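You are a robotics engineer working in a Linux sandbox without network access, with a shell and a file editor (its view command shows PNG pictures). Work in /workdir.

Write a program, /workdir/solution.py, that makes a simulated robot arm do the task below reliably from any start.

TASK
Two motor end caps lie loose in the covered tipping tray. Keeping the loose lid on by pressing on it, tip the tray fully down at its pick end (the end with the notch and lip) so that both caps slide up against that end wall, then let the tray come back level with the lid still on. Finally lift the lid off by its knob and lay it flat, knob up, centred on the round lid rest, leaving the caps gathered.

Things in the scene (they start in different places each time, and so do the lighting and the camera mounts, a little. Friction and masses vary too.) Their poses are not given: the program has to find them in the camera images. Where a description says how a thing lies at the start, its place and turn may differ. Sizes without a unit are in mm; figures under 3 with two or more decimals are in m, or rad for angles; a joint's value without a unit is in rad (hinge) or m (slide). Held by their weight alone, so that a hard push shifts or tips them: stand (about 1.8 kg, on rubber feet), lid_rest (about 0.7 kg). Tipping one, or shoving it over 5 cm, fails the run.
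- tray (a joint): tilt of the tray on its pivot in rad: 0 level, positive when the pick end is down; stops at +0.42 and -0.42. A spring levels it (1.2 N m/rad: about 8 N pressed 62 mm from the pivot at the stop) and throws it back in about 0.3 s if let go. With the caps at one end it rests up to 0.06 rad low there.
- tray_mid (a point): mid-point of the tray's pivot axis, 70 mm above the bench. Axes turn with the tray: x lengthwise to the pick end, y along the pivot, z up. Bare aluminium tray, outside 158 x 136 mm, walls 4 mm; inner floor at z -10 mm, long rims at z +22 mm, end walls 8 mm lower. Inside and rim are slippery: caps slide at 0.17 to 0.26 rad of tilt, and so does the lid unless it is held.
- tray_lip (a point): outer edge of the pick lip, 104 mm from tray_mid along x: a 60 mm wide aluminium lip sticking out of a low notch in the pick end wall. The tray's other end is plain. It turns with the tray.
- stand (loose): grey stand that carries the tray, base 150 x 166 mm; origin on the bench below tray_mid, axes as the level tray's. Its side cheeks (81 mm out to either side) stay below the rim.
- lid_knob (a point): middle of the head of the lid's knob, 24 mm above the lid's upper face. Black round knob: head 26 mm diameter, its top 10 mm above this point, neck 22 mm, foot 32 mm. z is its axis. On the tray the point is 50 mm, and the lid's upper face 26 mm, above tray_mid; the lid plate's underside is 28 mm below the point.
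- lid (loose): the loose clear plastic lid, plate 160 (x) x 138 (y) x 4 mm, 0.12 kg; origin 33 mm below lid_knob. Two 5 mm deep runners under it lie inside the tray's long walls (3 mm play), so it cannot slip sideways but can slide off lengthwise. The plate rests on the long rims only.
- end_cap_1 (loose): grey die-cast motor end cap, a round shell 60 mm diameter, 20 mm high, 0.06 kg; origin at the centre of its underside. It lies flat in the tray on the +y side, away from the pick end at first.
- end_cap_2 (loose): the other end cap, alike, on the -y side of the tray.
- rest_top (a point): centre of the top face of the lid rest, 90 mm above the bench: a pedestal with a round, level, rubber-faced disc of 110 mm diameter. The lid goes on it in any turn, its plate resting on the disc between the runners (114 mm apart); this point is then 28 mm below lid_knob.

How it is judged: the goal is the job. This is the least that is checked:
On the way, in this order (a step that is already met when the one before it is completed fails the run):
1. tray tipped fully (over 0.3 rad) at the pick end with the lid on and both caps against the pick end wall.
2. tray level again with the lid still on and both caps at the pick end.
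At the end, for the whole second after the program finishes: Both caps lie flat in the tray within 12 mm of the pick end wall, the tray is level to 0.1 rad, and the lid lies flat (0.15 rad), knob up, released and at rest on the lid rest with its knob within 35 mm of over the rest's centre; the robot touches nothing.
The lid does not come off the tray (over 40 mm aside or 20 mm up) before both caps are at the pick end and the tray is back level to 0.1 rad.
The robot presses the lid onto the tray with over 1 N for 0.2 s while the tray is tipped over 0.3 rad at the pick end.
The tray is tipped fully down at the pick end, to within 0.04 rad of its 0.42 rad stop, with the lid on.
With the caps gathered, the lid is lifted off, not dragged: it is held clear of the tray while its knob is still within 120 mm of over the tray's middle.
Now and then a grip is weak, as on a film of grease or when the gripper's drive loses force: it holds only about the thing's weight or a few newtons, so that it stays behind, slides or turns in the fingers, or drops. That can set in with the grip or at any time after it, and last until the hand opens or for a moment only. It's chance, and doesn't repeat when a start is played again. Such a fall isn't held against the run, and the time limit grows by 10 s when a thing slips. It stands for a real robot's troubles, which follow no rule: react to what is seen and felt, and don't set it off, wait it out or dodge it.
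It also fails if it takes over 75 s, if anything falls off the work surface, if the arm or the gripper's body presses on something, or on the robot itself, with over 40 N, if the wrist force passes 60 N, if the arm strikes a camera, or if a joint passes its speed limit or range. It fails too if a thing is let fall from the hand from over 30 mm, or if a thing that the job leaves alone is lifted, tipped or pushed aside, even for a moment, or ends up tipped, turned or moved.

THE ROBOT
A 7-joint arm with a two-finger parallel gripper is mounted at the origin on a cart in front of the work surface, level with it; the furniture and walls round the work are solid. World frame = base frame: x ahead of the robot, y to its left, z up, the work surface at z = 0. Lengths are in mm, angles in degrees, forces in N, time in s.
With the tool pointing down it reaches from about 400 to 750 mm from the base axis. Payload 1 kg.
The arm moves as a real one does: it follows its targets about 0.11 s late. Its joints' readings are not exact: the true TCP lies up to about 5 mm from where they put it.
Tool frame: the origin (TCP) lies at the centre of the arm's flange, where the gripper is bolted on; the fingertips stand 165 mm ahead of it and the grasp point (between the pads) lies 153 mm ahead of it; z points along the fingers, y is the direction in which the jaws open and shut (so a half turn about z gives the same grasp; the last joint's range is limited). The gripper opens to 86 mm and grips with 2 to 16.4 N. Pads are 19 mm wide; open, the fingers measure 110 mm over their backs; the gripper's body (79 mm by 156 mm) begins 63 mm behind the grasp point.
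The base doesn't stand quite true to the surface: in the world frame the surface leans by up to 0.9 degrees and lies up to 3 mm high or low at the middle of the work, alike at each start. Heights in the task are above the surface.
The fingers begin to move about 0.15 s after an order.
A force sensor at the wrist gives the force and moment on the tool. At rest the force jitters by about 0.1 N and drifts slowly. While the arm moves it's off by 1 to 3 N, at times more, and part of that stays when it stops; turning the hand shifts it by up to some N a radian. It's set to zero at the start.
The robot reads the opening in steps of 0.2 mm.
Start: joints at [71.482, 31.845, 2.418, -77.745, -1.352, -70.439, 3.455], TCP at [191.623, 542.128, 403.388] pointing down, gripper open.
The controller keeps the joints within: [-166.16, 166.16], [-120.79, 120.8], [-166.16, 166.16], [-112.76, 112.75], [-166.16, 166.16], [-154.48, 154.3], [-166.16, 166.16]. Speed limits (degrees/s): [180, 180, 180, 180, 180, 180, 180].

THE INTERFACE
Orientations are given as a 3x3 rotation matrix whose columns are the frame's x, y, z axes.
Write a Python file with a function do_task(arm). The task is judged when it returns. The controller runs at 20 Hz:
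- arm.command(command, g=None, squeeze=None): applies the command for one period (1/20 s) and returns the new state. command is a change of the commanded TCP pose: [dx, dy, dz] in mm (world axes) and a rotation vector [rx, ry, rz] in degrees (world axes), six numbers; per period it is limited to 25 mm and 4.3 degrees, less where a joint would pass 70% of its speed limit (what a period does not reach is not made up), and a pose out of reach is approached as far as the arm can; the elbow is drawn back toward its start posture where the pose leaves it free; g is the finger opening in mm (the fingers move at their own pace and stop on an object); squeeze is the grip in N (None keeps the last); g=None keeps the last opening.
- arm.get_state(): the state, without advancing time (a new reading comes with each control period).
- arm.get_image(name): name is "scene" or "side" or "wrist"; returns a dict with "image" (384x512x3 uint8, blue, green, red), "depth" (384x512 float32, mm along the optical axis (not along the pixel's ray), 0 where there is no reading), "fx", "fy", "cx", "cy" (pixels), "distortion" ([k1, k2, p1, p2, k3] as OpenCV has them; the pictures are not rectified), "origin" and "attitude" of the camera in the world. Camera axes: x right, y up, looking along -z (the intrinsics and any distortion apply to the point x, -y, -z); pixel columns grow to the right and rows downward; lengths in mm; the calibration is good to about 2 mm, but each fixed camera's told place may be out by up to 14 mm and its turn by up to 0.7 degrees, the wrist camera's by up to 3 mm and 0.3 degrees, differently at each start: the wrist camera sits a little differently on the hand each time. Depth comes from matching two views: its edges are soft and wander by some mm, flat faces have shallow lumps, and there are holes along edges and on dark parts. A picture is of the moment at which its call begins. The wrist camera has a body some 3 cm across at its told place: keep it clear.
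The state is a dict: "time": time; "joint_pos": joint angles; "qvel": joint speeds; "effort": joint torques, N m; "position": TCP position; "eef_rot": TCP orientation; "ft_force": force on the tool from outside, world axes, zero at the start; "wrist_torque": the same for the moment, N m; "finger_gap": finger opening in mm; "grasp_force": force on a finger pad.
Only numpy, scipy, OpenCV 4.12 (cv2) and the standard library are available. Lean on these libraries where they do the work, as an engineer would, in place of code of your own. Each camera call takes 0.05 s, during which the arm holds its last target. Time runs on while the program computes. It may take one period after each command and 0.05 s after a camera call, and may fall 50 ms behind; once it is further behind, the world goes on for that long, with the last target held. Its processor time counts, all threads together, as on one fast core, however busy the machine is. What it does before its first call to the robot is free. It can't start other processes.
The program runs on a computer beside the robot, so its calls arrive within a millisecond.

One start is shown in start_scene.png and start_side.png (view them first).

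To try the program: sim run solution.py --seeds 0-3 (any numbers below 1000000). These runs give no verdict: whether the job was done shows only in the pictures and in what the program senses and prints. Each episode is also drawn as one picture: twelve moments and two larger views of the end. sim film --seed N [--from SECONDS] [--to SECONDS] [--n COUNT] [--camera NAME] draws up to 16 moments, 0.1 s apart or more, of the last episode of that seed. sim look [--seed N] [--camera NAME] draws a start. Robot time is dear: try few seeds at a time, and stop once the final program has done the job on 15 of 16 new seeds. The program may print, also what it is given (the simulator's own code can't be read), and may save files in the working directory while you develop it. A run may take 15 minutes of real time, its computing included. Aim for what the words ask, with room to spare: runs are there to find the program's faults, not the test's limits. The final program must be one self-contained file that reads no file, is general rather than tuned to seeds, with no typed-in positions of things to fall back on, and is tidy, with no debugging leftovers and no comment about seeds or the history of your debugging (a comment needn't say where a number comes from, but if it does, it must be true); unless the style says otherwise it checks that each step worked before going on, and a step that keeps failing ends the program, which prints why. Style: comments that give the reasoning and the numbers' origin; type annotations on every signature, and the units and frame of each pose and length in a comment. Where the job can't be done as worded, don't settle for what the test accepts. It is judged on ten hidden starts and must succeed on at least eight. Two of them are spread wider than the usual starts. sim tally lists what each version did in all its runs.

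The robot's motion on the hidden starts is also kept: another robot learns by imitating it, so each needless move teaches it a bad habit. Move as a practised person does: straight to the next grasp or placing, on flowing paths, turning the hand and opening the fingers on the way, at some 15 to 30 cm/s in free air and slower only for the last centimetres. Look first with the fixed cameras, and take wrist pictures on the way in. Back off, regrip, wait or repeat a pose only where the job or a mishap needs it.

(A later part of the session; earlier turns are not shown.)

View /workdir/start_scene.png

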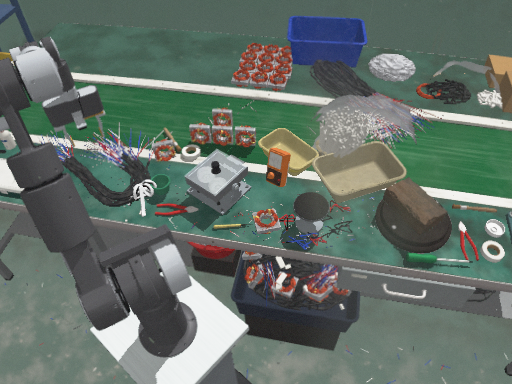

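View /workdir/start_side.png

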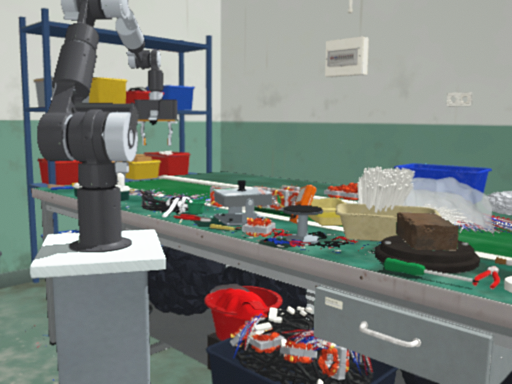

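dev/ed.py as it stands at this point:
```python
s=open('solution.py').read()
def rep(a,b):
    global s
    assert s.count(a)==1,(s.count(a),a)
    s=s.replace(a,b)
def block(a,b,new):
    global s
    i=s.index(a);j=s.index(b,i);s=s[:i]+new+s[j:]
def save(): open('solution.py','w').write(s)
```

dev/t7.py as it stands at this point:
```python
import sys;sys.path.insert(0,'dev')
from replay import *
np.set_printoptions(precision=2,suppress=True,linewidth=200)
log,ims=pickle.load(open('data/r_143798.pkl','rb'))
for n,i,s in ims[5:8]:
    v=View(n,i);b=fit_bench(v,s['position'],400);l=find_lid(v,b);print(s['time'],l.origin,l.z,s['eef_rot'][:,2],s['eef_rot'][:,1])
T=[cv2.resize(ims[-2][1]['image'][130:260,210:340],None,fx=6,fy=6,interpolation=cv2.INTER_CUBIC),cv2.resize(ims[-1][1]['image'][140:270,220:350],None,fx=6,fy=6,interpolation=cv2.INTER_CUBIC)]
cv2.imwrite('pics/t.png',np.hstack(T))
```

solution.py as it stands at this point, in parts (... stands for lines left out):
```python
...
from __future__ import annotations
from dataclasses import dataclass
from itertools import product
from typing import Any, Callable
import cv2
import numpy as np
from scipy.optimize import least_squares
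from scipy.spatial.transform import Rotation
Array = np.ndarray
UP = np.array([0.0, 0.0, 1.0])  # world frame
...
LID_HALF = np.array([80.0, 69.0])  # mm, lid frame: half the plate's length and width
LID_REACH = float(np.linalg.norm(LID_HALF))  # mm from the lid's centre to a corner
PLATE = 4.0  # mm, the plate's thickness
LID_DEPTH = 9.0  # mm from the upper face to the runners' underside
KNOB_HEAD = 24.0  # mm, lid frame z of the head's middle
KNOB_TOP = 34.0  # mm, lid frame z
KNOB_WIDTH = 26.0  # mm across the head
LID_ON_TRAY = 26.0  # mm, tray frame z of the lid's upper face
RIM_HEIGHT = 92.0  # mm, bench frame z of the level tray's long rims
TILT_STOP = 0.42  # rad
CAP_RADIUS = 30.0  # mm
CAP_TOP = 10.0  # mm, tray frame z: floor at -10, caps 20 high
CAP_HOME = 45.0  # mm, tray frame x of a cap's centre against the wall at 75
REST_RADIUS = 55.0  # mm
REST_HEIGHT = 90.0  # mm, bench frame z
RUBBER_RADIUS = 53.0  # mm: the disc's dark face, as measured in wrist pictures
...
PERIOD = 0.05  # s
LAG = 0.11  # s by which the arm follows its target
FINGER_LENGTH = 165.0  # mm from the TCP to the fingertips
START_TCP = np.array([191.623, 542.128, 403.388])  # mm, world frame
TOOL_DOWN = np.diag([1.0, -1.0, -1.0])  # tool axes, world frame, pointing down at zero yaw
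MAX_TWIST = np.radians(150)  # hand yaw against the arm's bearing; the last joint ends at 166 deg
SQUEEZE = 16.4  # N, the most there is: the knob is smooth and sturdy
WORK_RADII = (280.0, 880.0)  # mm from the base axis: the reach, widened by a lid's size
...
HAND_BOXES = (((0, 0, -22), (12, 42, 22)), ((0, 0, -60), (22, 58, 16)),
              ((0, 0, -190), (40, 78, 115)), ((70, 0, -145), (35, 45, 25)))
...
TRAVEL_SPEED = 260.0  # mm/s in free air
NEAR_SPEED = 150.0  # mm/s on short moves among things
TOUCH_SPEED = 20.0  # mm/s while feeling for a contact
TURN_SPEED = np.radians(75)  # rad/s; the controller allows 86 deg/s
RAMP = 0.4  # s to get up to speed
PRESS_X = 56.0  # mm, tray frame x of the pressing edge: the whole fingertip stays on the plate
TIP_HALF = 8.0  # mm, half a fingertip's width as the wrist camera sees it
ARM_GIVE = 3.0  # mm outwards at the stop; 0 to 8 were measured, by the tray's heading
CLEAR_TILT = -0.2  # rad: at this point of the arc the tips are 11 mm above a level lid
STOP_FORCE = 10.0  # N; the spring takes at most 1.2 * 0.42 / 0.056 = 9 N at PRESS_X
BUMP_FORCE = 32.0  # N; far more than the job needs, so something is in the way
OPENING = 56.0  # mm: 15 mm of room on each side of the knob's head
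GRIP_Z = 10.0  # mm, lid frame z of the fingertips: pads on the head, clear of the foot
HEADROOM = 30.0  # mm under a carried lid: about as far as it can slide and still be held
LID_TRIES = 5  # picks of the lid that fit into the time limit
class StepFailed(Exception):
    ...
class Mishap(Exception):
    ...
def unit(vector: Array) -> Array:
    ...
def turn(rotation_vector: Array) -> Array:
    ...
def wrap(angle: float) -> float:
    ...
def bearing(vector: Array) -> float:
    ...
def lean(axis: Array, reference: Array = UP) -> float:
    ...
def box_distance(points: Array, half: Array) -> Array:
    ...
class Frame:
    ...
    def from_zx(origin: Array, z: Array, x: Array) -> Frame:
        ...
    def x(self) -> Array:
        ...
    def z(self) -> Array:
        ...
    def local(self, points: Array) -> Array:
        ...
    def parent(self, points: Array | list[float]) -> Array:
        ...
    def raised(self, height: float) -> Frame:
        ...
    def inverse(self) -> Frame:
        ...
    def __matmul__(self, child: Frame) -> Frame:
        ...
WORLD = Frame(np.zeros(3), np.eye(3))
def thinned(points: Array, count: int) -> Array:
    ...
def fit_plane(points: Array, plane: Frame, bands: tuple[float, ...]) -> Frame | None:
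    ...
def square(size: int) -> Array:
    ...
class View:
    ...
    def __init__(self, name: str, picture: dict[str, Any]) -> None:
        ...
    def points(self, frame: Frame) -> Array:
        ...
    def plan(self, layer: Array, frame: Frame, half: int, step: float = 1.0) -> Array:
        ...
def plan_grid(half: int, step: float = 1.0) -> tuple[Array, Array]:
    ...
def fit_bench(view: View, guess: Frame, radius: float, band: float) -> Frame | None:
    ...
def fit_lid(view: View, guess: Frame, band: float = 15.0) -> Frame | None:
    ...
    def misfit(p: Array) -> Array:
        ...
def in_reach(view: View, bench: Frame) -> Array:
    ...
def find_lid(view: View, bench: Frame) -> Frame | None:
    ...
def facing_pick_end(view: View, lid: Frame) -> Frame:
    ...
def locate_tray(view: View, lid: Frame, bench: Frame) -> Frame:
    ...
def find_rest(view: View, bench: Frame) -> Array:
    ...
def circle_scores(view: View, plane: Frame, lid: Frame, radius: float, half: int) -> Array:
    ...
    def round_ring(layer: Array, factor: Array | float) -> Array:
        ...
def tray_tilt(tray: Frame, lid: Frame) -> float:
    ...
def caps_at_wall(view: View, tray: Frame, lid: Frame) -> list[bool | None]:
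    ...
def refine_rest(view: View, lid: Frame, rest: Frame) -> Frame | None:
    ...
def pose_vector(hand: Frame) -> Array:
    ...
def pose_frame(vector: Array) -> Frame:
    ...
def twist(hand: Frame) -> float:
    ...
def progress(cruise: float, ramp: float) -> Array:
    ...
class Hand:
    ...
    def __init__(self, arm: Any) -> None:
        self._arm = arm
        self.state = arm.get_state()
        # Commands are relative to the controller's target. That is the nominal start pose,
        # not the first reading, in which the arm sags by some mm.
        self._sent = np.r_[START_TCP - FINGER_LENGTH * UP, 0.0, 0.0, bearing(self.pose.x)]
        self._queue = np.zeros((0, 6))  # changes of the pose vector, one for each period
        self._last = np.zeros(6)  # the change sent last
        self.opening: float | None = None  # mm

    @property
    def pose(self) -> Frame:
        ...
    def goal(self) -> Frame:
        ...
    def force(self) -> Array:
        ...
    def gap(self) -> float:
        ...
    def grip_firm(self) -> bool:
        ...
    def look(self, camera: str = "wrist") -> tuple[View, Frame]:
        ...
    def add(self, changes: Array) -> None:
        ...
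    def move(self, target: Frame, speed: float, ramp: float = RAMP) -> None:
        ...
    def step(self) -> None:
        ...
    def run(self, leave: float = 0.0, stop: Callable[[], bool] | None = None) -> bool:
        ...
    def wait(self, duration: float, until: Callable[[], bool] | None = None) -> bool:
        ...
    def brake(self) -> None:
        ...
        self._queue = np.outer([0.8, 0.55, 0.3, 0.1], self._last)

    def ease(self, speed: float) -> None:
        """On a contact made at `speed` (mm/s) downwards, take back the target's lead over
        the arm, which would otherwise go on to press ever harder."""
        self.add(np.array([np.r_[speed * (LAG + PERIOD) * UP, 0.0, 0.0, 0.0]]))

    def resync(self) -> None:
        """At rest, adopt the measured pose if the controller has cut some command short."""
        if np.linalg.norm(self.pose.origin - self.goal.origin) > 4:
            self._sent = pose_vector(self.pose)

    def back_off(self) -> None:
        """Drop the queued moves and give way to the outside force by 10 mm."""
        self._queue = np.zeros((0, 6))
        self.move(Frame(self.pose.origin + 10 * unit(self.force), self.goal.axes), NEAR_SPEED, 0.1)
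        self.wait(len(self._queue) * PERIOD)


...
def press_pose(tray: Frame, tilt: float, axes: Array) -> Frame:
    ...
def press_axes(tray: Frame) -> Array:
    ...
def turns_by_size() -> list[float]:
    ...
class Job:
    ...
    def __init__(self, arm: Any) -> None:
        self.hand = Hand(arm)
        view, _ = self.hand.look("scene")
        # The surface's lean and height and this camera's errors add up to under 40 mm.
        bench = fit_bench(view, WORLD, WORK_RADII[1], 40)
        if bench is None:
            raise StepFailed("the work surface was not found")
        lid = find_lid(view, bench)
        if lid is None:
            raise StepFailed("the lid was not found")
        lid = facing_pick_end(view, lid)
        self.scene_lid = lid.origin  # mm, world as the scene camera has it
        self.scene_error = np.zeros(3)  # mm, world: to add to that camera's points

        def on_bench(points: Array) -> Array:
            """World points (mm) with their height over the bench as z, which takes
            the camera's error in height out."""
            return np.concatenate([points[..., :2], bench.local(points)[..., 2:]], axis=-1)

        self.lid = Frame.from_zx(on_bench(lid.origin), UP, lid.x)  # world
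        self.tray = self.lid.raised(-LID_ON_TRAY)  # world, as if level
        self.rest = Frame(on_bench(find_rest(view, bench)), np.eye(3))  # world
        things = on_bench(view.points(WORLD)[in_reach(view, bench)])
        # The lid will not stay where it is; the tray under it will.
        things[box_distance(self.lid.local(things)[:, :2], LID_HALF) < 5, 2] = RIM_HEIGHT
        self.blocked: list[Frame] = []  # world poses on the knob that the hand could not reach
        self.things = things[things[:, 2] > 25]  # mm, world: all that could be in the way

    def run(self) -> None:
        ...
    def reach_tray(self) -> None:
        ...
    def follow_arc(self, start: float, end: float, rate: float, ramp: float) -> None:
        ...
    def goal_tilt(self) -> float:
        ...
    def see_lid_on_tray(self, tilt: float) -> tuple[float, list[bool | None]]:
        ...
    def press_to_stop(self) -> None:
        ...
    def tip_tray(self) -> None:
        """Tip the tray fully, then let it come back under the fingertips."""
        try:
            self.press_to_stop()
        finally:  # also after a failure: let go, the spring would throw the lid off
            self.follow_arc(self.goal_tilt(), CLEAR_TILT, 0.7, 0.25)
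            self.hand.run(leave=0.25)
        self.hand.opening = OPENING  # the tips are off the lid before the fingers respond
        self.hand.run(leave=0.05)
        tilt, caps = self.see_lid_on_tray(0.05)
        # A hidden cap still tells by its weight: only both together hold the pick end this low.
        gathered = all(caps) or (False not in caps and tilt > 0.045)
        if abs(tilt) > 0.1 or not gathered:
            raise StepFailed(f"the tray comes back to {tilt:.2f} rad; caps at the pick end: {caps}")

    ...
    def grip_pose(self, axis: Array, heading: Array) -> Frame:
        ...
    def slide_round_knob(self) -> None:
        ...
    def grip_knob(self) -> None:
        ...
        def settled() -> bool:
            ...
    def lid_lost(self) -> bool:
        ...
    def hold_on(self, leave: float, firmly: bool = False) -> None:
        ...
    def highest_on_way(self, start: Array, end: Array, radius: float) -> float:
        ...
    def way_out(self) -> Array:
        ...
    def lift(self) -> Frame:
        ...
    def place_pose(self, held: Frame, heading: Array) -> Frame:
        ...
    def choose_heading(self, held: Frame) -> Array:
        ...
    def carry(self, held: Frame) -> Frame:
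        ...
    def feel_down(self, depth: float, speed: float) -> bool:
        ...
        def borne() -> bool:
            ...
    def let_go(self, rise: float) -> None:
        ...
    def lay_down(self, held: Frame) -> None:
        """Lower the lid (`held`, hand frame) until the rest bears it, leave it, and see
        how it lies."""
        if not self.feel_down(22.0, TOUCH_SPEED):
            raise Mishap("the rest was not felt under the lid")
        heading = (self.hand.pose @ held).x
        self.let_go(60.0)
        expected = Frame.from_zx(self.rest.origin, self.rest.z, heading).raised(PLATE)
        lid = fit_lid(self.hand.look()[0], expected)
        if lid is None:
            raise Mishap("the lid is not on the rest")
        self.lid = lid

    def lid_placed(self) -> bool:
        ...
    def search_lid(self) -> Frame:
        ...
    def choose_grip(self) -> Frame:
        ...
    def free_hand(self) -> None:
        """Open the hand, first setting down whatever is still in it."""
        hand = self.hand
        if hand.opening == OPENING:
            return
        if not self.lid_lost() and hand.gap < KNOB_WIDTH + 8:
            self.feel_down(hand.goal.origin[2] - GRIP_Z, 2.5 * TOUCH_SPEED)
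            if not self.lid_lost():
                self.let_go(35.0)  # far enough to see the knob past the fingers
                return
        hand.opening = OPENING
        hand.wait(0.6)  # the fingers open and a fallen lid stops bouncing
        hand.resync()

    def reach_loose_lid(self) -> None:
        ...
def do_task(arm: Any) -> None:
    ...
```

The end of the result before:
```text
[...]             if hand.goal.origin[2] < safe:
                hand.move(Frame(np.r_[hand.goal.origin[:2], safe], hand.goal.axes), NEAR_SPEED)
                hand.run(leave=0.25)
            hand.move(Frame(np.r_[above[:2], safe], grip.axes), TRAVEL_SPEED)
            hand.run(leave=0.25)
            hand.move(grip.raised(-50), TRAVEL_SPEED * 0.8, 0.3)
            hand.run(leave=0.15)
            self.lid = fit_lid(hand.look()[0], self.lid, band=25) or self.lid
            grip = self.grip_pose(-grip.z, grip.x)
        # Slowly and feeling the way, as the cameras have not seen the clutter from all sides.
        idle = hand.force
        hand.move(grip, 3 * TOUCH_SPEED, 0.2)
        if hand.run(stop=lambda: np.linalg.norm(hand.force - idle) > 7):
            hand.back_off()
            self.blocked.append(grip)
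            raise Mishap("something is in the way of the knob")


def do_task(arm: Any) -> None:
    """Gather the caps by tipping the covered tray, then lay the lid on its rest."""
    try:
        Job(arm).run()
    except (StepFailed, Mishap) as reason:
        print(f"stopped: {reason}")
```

```bash
cd /workdir; python3 - <<'E'
import sys;sys.path.insert(0,'dev')
import ed
from ed import rep,block,save
rep("self.feel_down(22.0, TOUCH_SPEED):","self.feel_down(28.0, TOUCH_SPEED):  # 9 mm to go, more if the fingers slide")
block("    def resync","    def back_off",'''    def resync(self, tolerance: float) -> None:
        """At rest, adopt the measured pose if it is over `tolerance` (mm) from the goal,
        as it is after the controller has cut a command short."""
        if np.linalg.norm(self.pose.origin - self.goal.origin) > tolerance:
            self._sent = pose_vector(self.pose)

''')
rep("hand.resync()","hand.resync(4.0)")
rep("        self.opening: float | None = None  # mm\n","        self.opening: float | None = None  # mm\n        self.resync(15.0)\n")
rep('''        self.blocked: list[Frame] = []  # world poses on the knob that the hand could not reach
        self.things = things[things[:, 2] > 25]  # mm, world: all that could be in the way
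''','''        self.things = things[things[:, 2] > 25]  # mm, world: all that could be in the way
        self.blocked: list[Frame] = []  # world poses on the knob that the hand could not reach
''')
rep("# also after a failure: let go, the spring would throw the lid off","# also after a failure, so that the spring does not throw the tray back")
save()
E
cat > dev/f2.py <<'E'
def fault(s,st,g,q):
    m=s.mem;key=int(abs(s.ims[0][1]['origin'][0])*1000)
    k={144409:0.25,124804:-1,151634:1.2}.get(key)
    if 't0' not in m and g==0 and 22<st['finger_gap']<45 and st['time']>5 and (k==-1 or st['grasp_force']>10): m['t0']=st['time']
    if k is None:
        return (28.,q) if 't0' in m and 1.75<=st['time']-m['t0']<1.95 else (g,q)
    if 't0' in m and g>0: m['over']=1
    if 't0' in m and 'over' not in m and st['time']-m['t0']>=k: return g,2.
    return g,q
E
rm data/r_*; python3 dev/mk.py dev/f2.py; sim run dev/logged.py --seeds 0-2 | grep -v -e drawn;  sim run dev/logged.py --seeds 22 | grep -v -e drawn; sim tally | tail -2; awk 'length>100' solution.py
```

```text
seed 0: ran (15.78 s, 0.18 s of it while the program computed)
  peaks (forces smoothed over 0.04 s; joint_speed as a share of its limit): {'wrist_N': 12.72, 'joint_speed': 0.15}
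  printed:
      tilt 0.424 lid [ 1.3  0.6 26.1]
      circ 30.0 0.46@(46,33) 2nd 0.26 0.44@(46,-31) 2nd 0.25
      tilt 0.075 lid [ 4.2 -0.1 26. ]
      circ 30.0 0.52@(46,33) 2nd 0.26 0.48@(46,-31) 2nd 0.29
    6.8 s: the grip went weak
      circ 53.0 0.58@(7,-4) 2nd 0.18
    done: the lid lies 1.6 mm off centre, tilted 0.007 rad
    key 144409
seed 1: ran (15.23 s, 0.18 s of it while the program computed)
  peaks (forces smoothed over 0.04 s; joint_speed as a share of its limit): {'wrist_N': 18.76, 'joint_speed': 0.21}
  printed:
      tilt 0.425 lid [-0.8  0.1 26.2]
      circ 30.0 0.53@(47,32) 2nd 0.27 0.48@(47,-32) 2nd 0.23
      tilt 0.067 lid [-1.3  2.1 26. ]
      circ 30.0 0.60@(47,32) 2nd 0.30 0.57@(46,-32) 2nd 0.34
    6.5 s: the grip is weak
      circ 53.0 0.61@(5,-2) 2nd 0.23
    done: the lid lies 1.2 mm off centre, tilted 0.007 rad
    key 124804
seed 2: ran (12.86 s, 0.06 s of it while the program computed)
  peaks (forces smoothed over 0.04 s; joint_speed as a share of its limit): {'wrist_N': 11.48, 'joint_speed': 0.34}
  printed:
      tilt 0.421 lid [ 5.4  0.6 26.2]
      circ 30.0 0.45@(46,32) 2nd 0.20 0.45@(46,-33) 2nd 0.24
      tilt 0.073 lid [ 2.1 -3.3 25.9]
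      circ 30.0 0.53@(46,32) 2nd 0.31 0.60@(46,-32) 2nd 0.34
      circ 53.0 0.62@(3,-1) 2nd 0.22
    done: the lid lies 0.4 mm off centre, tilted 0.006 rad
    key 151634
3 run
seed 22: ran (18.87 s, 0.22 s of it while the program computed)
  peaks (forces smoothed over 0.04 s; joint_speed as a share of its limit): {'wrist_N': 14.16, 'joint_speed': 0.37}
  printed:
      tilt 0.413 lid [ 2.8 -1.3 26.2]
      circ 30.0 0.45@(47,31) 2nd 0.25 0.45@(46,-33) 2nd 0.23
      tilt 0.059 lid [-3.6 -0.3 26.1]
      circ 30.0 0.61@(46,31) 2nd 0.31 0.57@(46,-33) 2nd 0.33
    9.8 s: the lid slipped from the fingers
      circ 53.0 0.52@(5,0) 2nd 0.25
    done: the lid lies 1.1 mm off centre, tilted 0.003 rad
    key 168029
1 run
version 9, dev/logged.py: 4 runs, on seeds 0-2,22; peak wrist force 19 N, highest fall 84 mm, largest shift of a thing to be left alone 0 mm
The program as it stands hasn't run.
```

```bash
cd /workdir; sim run solution.py --seeds 100-115; sim tally | tail -2
```

```text
seed 100: ran (12.6 s, 0.15 s of it while the program computed)
  peaks (forces smoothed over 0.04 s; joint_speed as a share of its limit): {'wrist_N': 13.91, 'joint_speed': 0.17}
  printed:
    done: the lid lies 1.0 mm off centre, tilted 0.002 rad
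seed 101: ran (13.59 s, 0.19 s of it while the program computed)
  peaks (forces smoothed over 0.04 s; joint_speed as a share of its limit): {'wrist_N': 13.21, 'joint_speed': 0.32}
  printed:
    done: the lid lies 0.8 mm off centre, tilted 0.001 rad
seed 102: ran (12.56 s, 0.11 s of it while the program computed)
  peaks (forces smoothed over 0.04 s; joint_speed as a share of its limit): {'wrist_N': 10.92, 'joint_speed': 0.31}
  printed:
    done: the lid lies 0.4 mm off centre, tilted 0.009 rad
seed 103: ran (12.22 s, 0.12 s of it while the program computed)
  peaks (forces smoothed over 0.04 s; joint_speed as a share of its limit): {'wrist_N': 19.62, 'joint_speed': 0.24}
  printed:
    done: the lid lies 0.7 mm off centre, tilted 0.011 rad
seed 104: ran (12.28 s, 0.08 s of it while the program computed)
  peaks (forces smoothed over 0.04 s; joint_speed as a share of its limit): {'wrist_N': 12.61, 'joint_speed': 0.16}
  printed:
    done: the lid lies 0.9 mm off centre, tilted 0.005 rad
seed 105: ran (12.96 s, 0.11 s of it while the program computed)
  peaks (forces smoothed over 0.04 s; joint_speed as a share of its limit): {'wrist_N': 11.93, 'joint_speed': 0.51}
  printed:
    done: the lid lies 0.2 mm off centre, tilted 0.001 rad
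seed 106: ran (12.88 s, 0.08 s of it while the program computed)
  peaks (forces smoothed over 0.04 s; joint_speed as a share of its limit): {'wrist_N': 12.28, 'joint_speed': 0.45}
  printed:
    done: the lid lies 0.7 mm off centre, tilted 0.006 rad
seed 107: ran (12.82 s, 0.12 s of it while the program computed)
  peaks (forces smoothed over 0.04 s; joint_speed as a share of its limit): {'wrist_N': 15.19, 'joint_speed': 0.29}
  printed:
    done: the lid lies 1.2 mm off centre, tilted 0.009 rad
seed 108: ran (12.68 s, 0.13 s of it while the program computed)
  peaks (forces smoothed over 0.04 s; joint_speed as a share of its limit): {'wrist_N': 12.16, 'joint_speed': 0.35}
  printed:
    done: the lid lies 0.8 mm off centre, tilted 0.006 rad
seed 109: ran (13.19 s, 0.09 s of it while the program computed)
  peaks (forces smoothed over 0.04 s; joint_speed as a share of its limit): {'wrist_N': 12.1, 'joint_speed': 0.31}
  printed:
    done: the lid lies 0.9 mm off centre, tilted 0.005 rad
seed 110: ran (12.91 s, 0.16 s of it while the program computed)
  peaks (forces smoothed over 0.04 s; joint_speed as a share of its limit): {'wrist_N': 11.21, 'joint_speed': 0.48}
  printed:
    done: the lid lies 0.7 mm off centre, tilted 0.003 rad
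seed 111: ran (13.47 s, 0.23 s of it while the program computed)
  peaks (forces smoothed over 0.04 s; joint_speed as a share of its limit): {'wrist_N': 13.98, 'joint_speed': 0.31}
  printed:
    done: the lid lies 1.3 mm off centre, tilted 0.005 rad
seed 112: ran (12.26 s, 0.06 s of it while the program computed)
  peaks (forces smoothed over 0.04 s; joint_speed as a share of its limit): {'wrist_N': 12.75, 'joint_speed': 0.18}
  printed:
    done: the lid lies 1.2 mm off centre, tilted 0.010 rad
seed 113: ran (12.75 s, 0.2 s of it while the program computed)
  peaks (forces smoothed over 0.04 s; joint_speed as a share of its limit): {'wrist_N': 11.57, 'joint_speed': 0.52}
  printed:
    done: the lid lies 1.3 mm off centre, tilted 0.005 rad
seed 114: ran (13.09 s, 0.09 s of it while the program computed)
  peaks (forces smoothed over 0.04 s; joint_speed as a share of its limit): {'wrist_N': 16.78, 'joint_speed': 0.3}
  printed:
    done: the lid lies 1.2 mm off centre, tilted 0.003 rad
seed 115: ran (12.42 s, 0.12 s of it while the program computed)
  peaks (forces smoothed over 0.04 s; joint_speed as a share of its limit): {'wrist_N': 19.03, 'joint_speed': 0.25}
  printed:
    done: the lid lies 1.0 mm off centre, tilted 0.002 rad
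seed 100 drawn, picture: /workdir/pics/film_67_100.png
seed 101 drawn, picture: /workdir/pics/film_67_101.png
seed 102 drawn, picture: /workdir/pics/film_67_102.png
seed 103 drawn, picture: /workdir/pics/film_67_103.png
seed 104 drawn, picture: /workdir/pics/film_67_104.png
seed 105 drawn, picture: /workdir/pics/film_67_105.png
seed 106 drawn, picture: /workdir/pics/film_67_106.png
seed 107 drawn, picture: /workdir/pics/film_67_107.png
seed 108 drawn, picture: /workdir/pics/film_67_108.png
seed 109 drawn, picture: /workdir/pics/film_67_109.png
seed 110 drawn, picture: /workdir/pics/film_67_110.png
seed 111 drawn, picture: /workdir/pics/film_67_111.png
seed 112 drawn, picture: /workdir/pics/film_67_112.png
seed 113 drawn, picture: /workdir/pics/film_67_113.png
seed 114 drawn, picture: /workdir/pics/film_67_114.png
seed 115 drawn, picture: /workdir/pics/film_67_115.png
16 run
version 9, dev/logged.py: 4 runs, on seeds 0-2,22; peak wrist force 19 N, highest fall 84 mm, largest shift of a thing to be left alone 0 mm
version 10, solution.py as it stands: 16 runs, on seeds 100-115; peak wrist force 20 N, highest fall 2 mm, largest shift of a thing to be left alone 0 mm
```

View /workdir/pics/film_67_105.png

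```bash
cd /workdir; python3 -c "
import cv2;print(cv2.imread('pics/film_67_105.png').shape)"; sed -n 1,95p solution.py; python3 - <<'E'
import ast,re
src=open('/workdir/solution.py').read();t=ast.parse(src)
for n in ast.walk(t):
    if isinstance(n,ast.FunctionDef):
        if n.returns is None or any(a.annotation is None and a.arg!='self' for a in n.args.args): print('unannotated',n.name)
        if len(re.findall(r'\b'+n.name+r'\b',src))<2 and not n.name.startswith('__'): print('unused',n.name)
for c in re.findall(r'^([A-Z_]+) =',src,re.M):
    if len(re.findall(r'\b'+c+r'\b',src))<2: print('unused',c)
E
```

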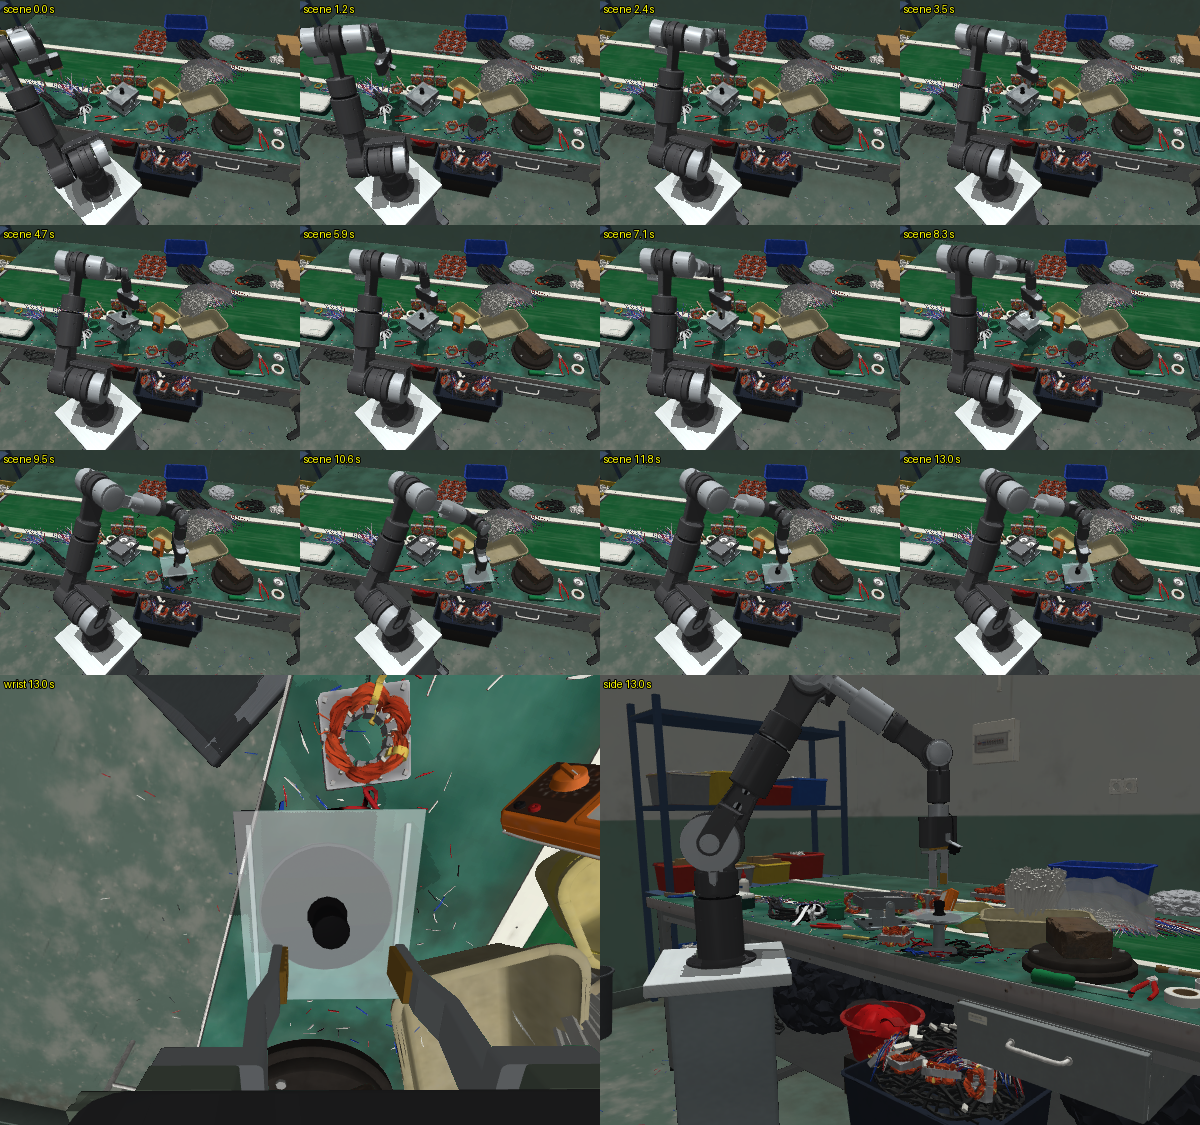

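```text
(1125, 1200, 3)
"""Tip the covered tray to gather the end caps, then move its lid to the lid rest.

1. The scene camera finds the lid, the pick end, the rest and what stands in the way.
2. The shut fingertips press the lid near the pick end and follow its arc round the
   pivot, down to the stop and back. Moving with the lid keeps it in place on the rims.
3. The fingers open, slide round the knob, lift the lid and lay it on the rest.
Wrist pictures taken on the way refine each target and check each step. A lid that
slips from the fingers is looked for and picked up from where it lies.

Units: lengths in mm, times in s, forces in N, angles in rad.
Frames:
  world  the robot's base frame.
  bench  z along the work surface's normal, z = 0 on the surface.
  hand   origin between the fingertips, axes as the tool's (z along the fingers).
  lid    origin at the centre of the upper face, x lengthwise, z towards the knob.
  tray   origin at tray_mid, x to the pick end, y along the pivot.
"""
from __future__ import annotations

from dataclasses import dataclass
from itertools import product
from typing import Any, Callable

import cv2
import numpy as np
from scipy.optimize import least_squares
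from scipy.spatial.transform import Rotation

Array = np.ndarray
UP = np.array([0.0, 0.0, 1.0])  # world frame

# The things, from the task's description.
LID_HALF = np.array([80.0, 69.0])  # mm, lid frame: half the plate's length and width
LID_REACH = float(np.linalg.norm(LID_HALF))  # mm from the lid's centre to a corner
PLATE = 4.0  # mm, the plate's thickness
LID_DEPTH = 9.0  # mm from the upper face to the runners' underside
KNOB_HEAD = 24.0  # mm, lid frame z of the head's middle
KNOB_TOP = 34.0  # mm, lid frame z
KNOB_WIDTH = 26.0  # mm across the head
LID_ON_TRAY = 26.0  # mm, tray frame z of the lid's upper face
RIM_HEIGHT = 92.0  # mm, bench frame z of the level tray's long rims
TILT_STOP = 0.42  # rad
CAP_RADIUS = 30.0  # mm
CAP_TOP = 10.0  # mm, tray frame z: floor at -10, caps 20 high
CAP_HOME = 45.0  # mm, tray frame x of a cap's centre against the wall at 75
REST_RADIUS = 55.0  # mm
REST_HEIGHT = 90.0  # mm, bench frame z
RUBBER_RADIUS = 53.0  # mm: the disc's dark face, as measured in wrist pictures

# The robot, from its description.
PERIOD = 0.05  # s
LAG = 0.11  # s by which the arm follows its target
FINGER_LENGTH = 165.0  # mm from the TCP to the fingertips
START_TCP = np.array([191.623, 542.128, 403.388])  # mm, world frame
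TOOL_DOWN = np.diag([1.0, -1.0, -1.0])  # tool axes, world frame, pointing down at zero yaw
MAX_TWIST = np.radians(150)  # hand yaw against the arm's bearing; the last joint ends at 166 deg
SQUEEZE = 16.4  # N, the most there is: the knob is smooth and sturdy
WORK_RADII = (280.0, 880.0)  # mm from the base axis: the reach, widened by a lid's size
# Generous boxes round the fingertips, the fingers' roots, the body and the camera:
# (centre, half size), mm, hand frame.
HAND_BOXES = (((0, 0, -22), (12, 42, 22)), ((0, 0, -60), (22, 58, 16)),
              ((0, 0, -190), (40, 78, 115)), ((70, 0, -145), (35, 45, 25)))

# Choices.
TRAVEL_SPEED = 260.0  # mm/s in free air
NEAR_SPEED = 150.0  # mm/s on short moves among things
TOUCH_SPEED = 20.0  # mm/s while feeling for a contact
TURN_SPEED = np.radians(75)  # rad/s; the controller allows 86 deg/s
RAMP = 0.4  # s to get up to speed
PRESS_X = 56.0  # mm, tray frame x of the pressing edge: the whole fingertip stays on the plate
TIP_HALF = 8.0  # mm, half a fingertip's width as the wrist camera sees it
ARM_GIVE = 3.0  # mm outwards at the stop; 0 to 8 were measured, by the tray's heading
CLEAR_TILT = -0.2  # rad: at this point of the arc the tips are 11 mm above a level lid
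STOP_FORCE = 10.0  # N; the spring takes at most 1.2 * 0.42 / 0.056 = 9 N at PRESS_X
BUMP_FORCE = 32.0  # N; far more than the job needs, so something is in the way
OPENING = 56.0  # mm: 15 mm of room on each side of the knob's head
GRIP_Z = 10.0  # mm, lid frame z of the fingertips: pads on the head, clear of the foot
HEADROOM = 30.0  # mm under a carried lid: about as far as it can slide and still be held
LID_TRIES = 5  # picks of the lid that fit into the time limit


class StepFailed(Exception):
    """A step cannot be completed; the message says why."""


class Mishap(Exception):
    """Something went wrong with the lid that a new pick can put right."""


# ---------------------------------------------------------------- geometry

def unit(vector: Array) -> Array:
    """The vector scaled to length one."""
    return vector / np.linalg.norm(vector)

unused do_task
```

```bash
cd /workdir; python3 - <<'E'
import cv2,numpy as np
T=[]
for k in range(100,116):
    i=cv2.imread(f'pics/film_67_{k}.png')
    a=cv2.resize(i[515:575,985:1055],(280,240),interpolation=cv2.INTER_CUBIC);b=cv2.resize(i[780:1020,210:450],(240,240))
    T.append(cv2.putText(np.hstack([a,b]),str(k),(4,20),0,.7,(0,255,255),2))
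cv2.imwrite('pics/t.png',np.vstack([np.hstack(T[j:j+4]) for j in range(0,16,4)]))
E
```

View /workdir/pics/t.png

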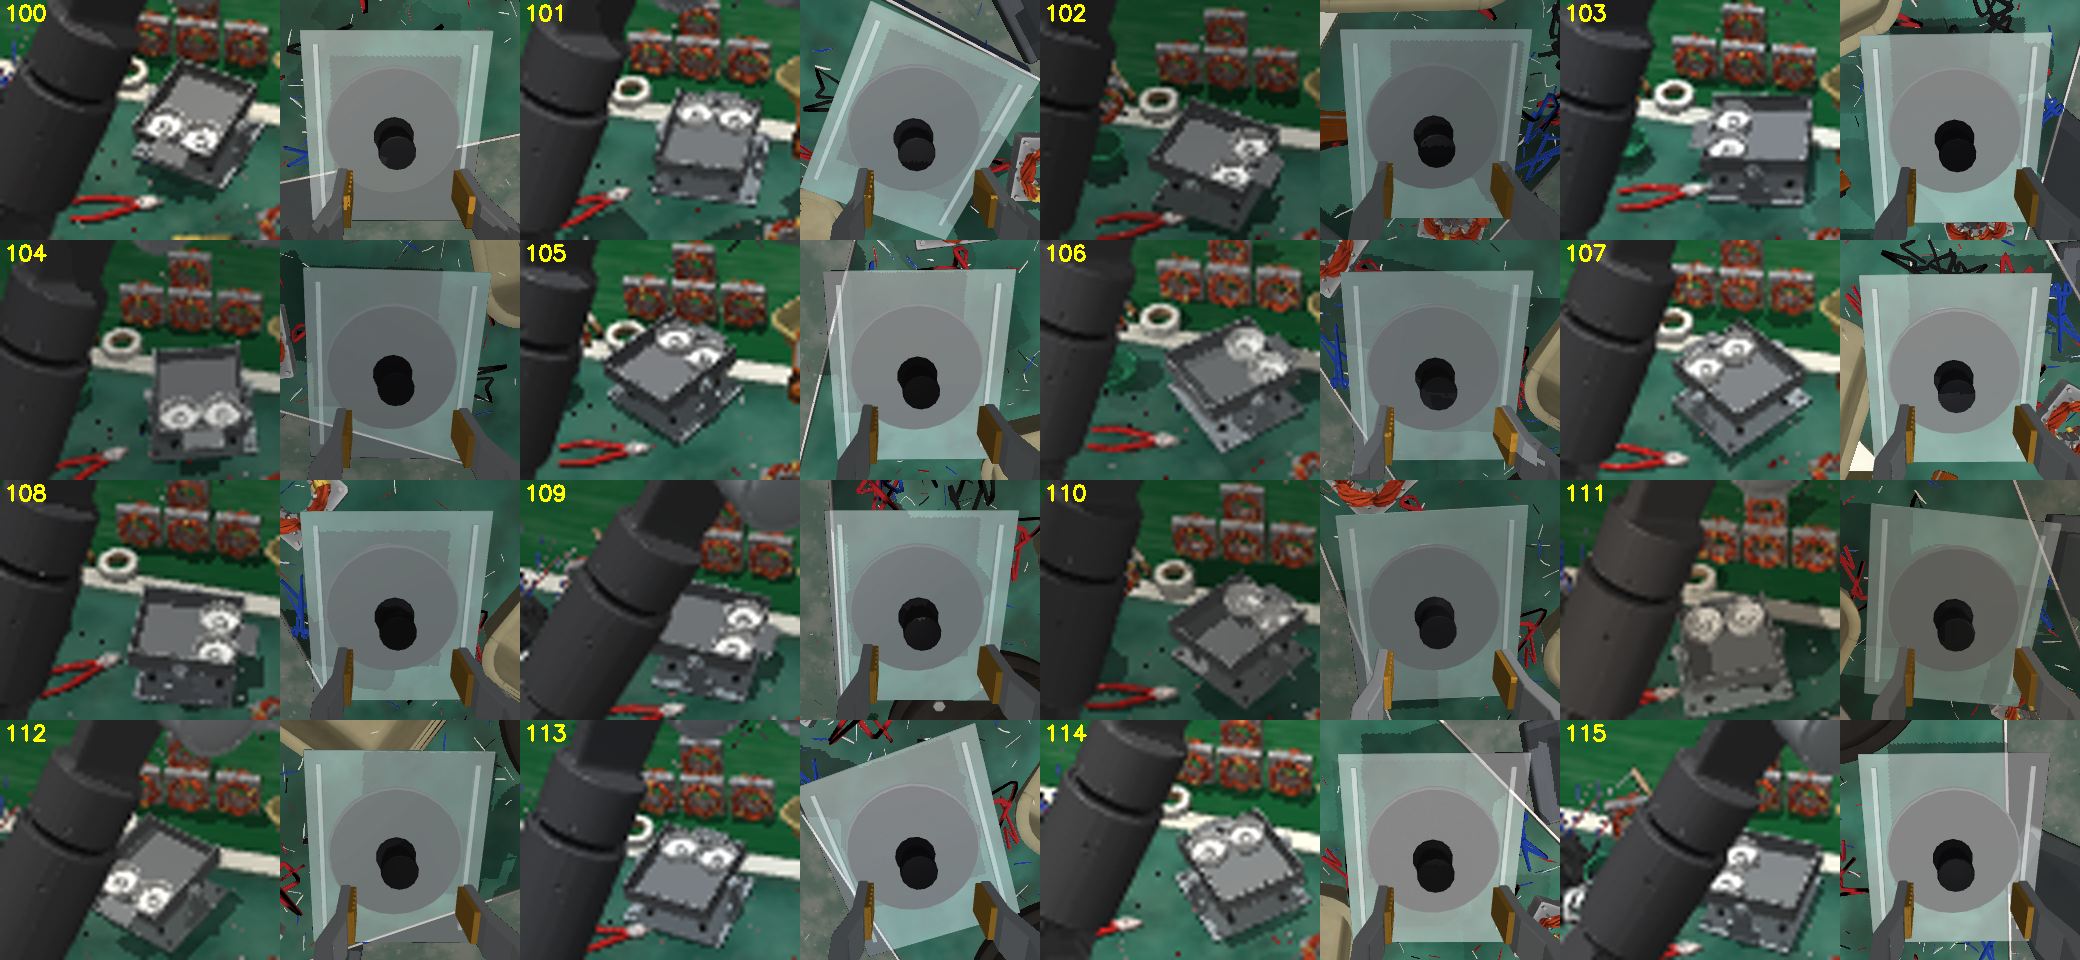

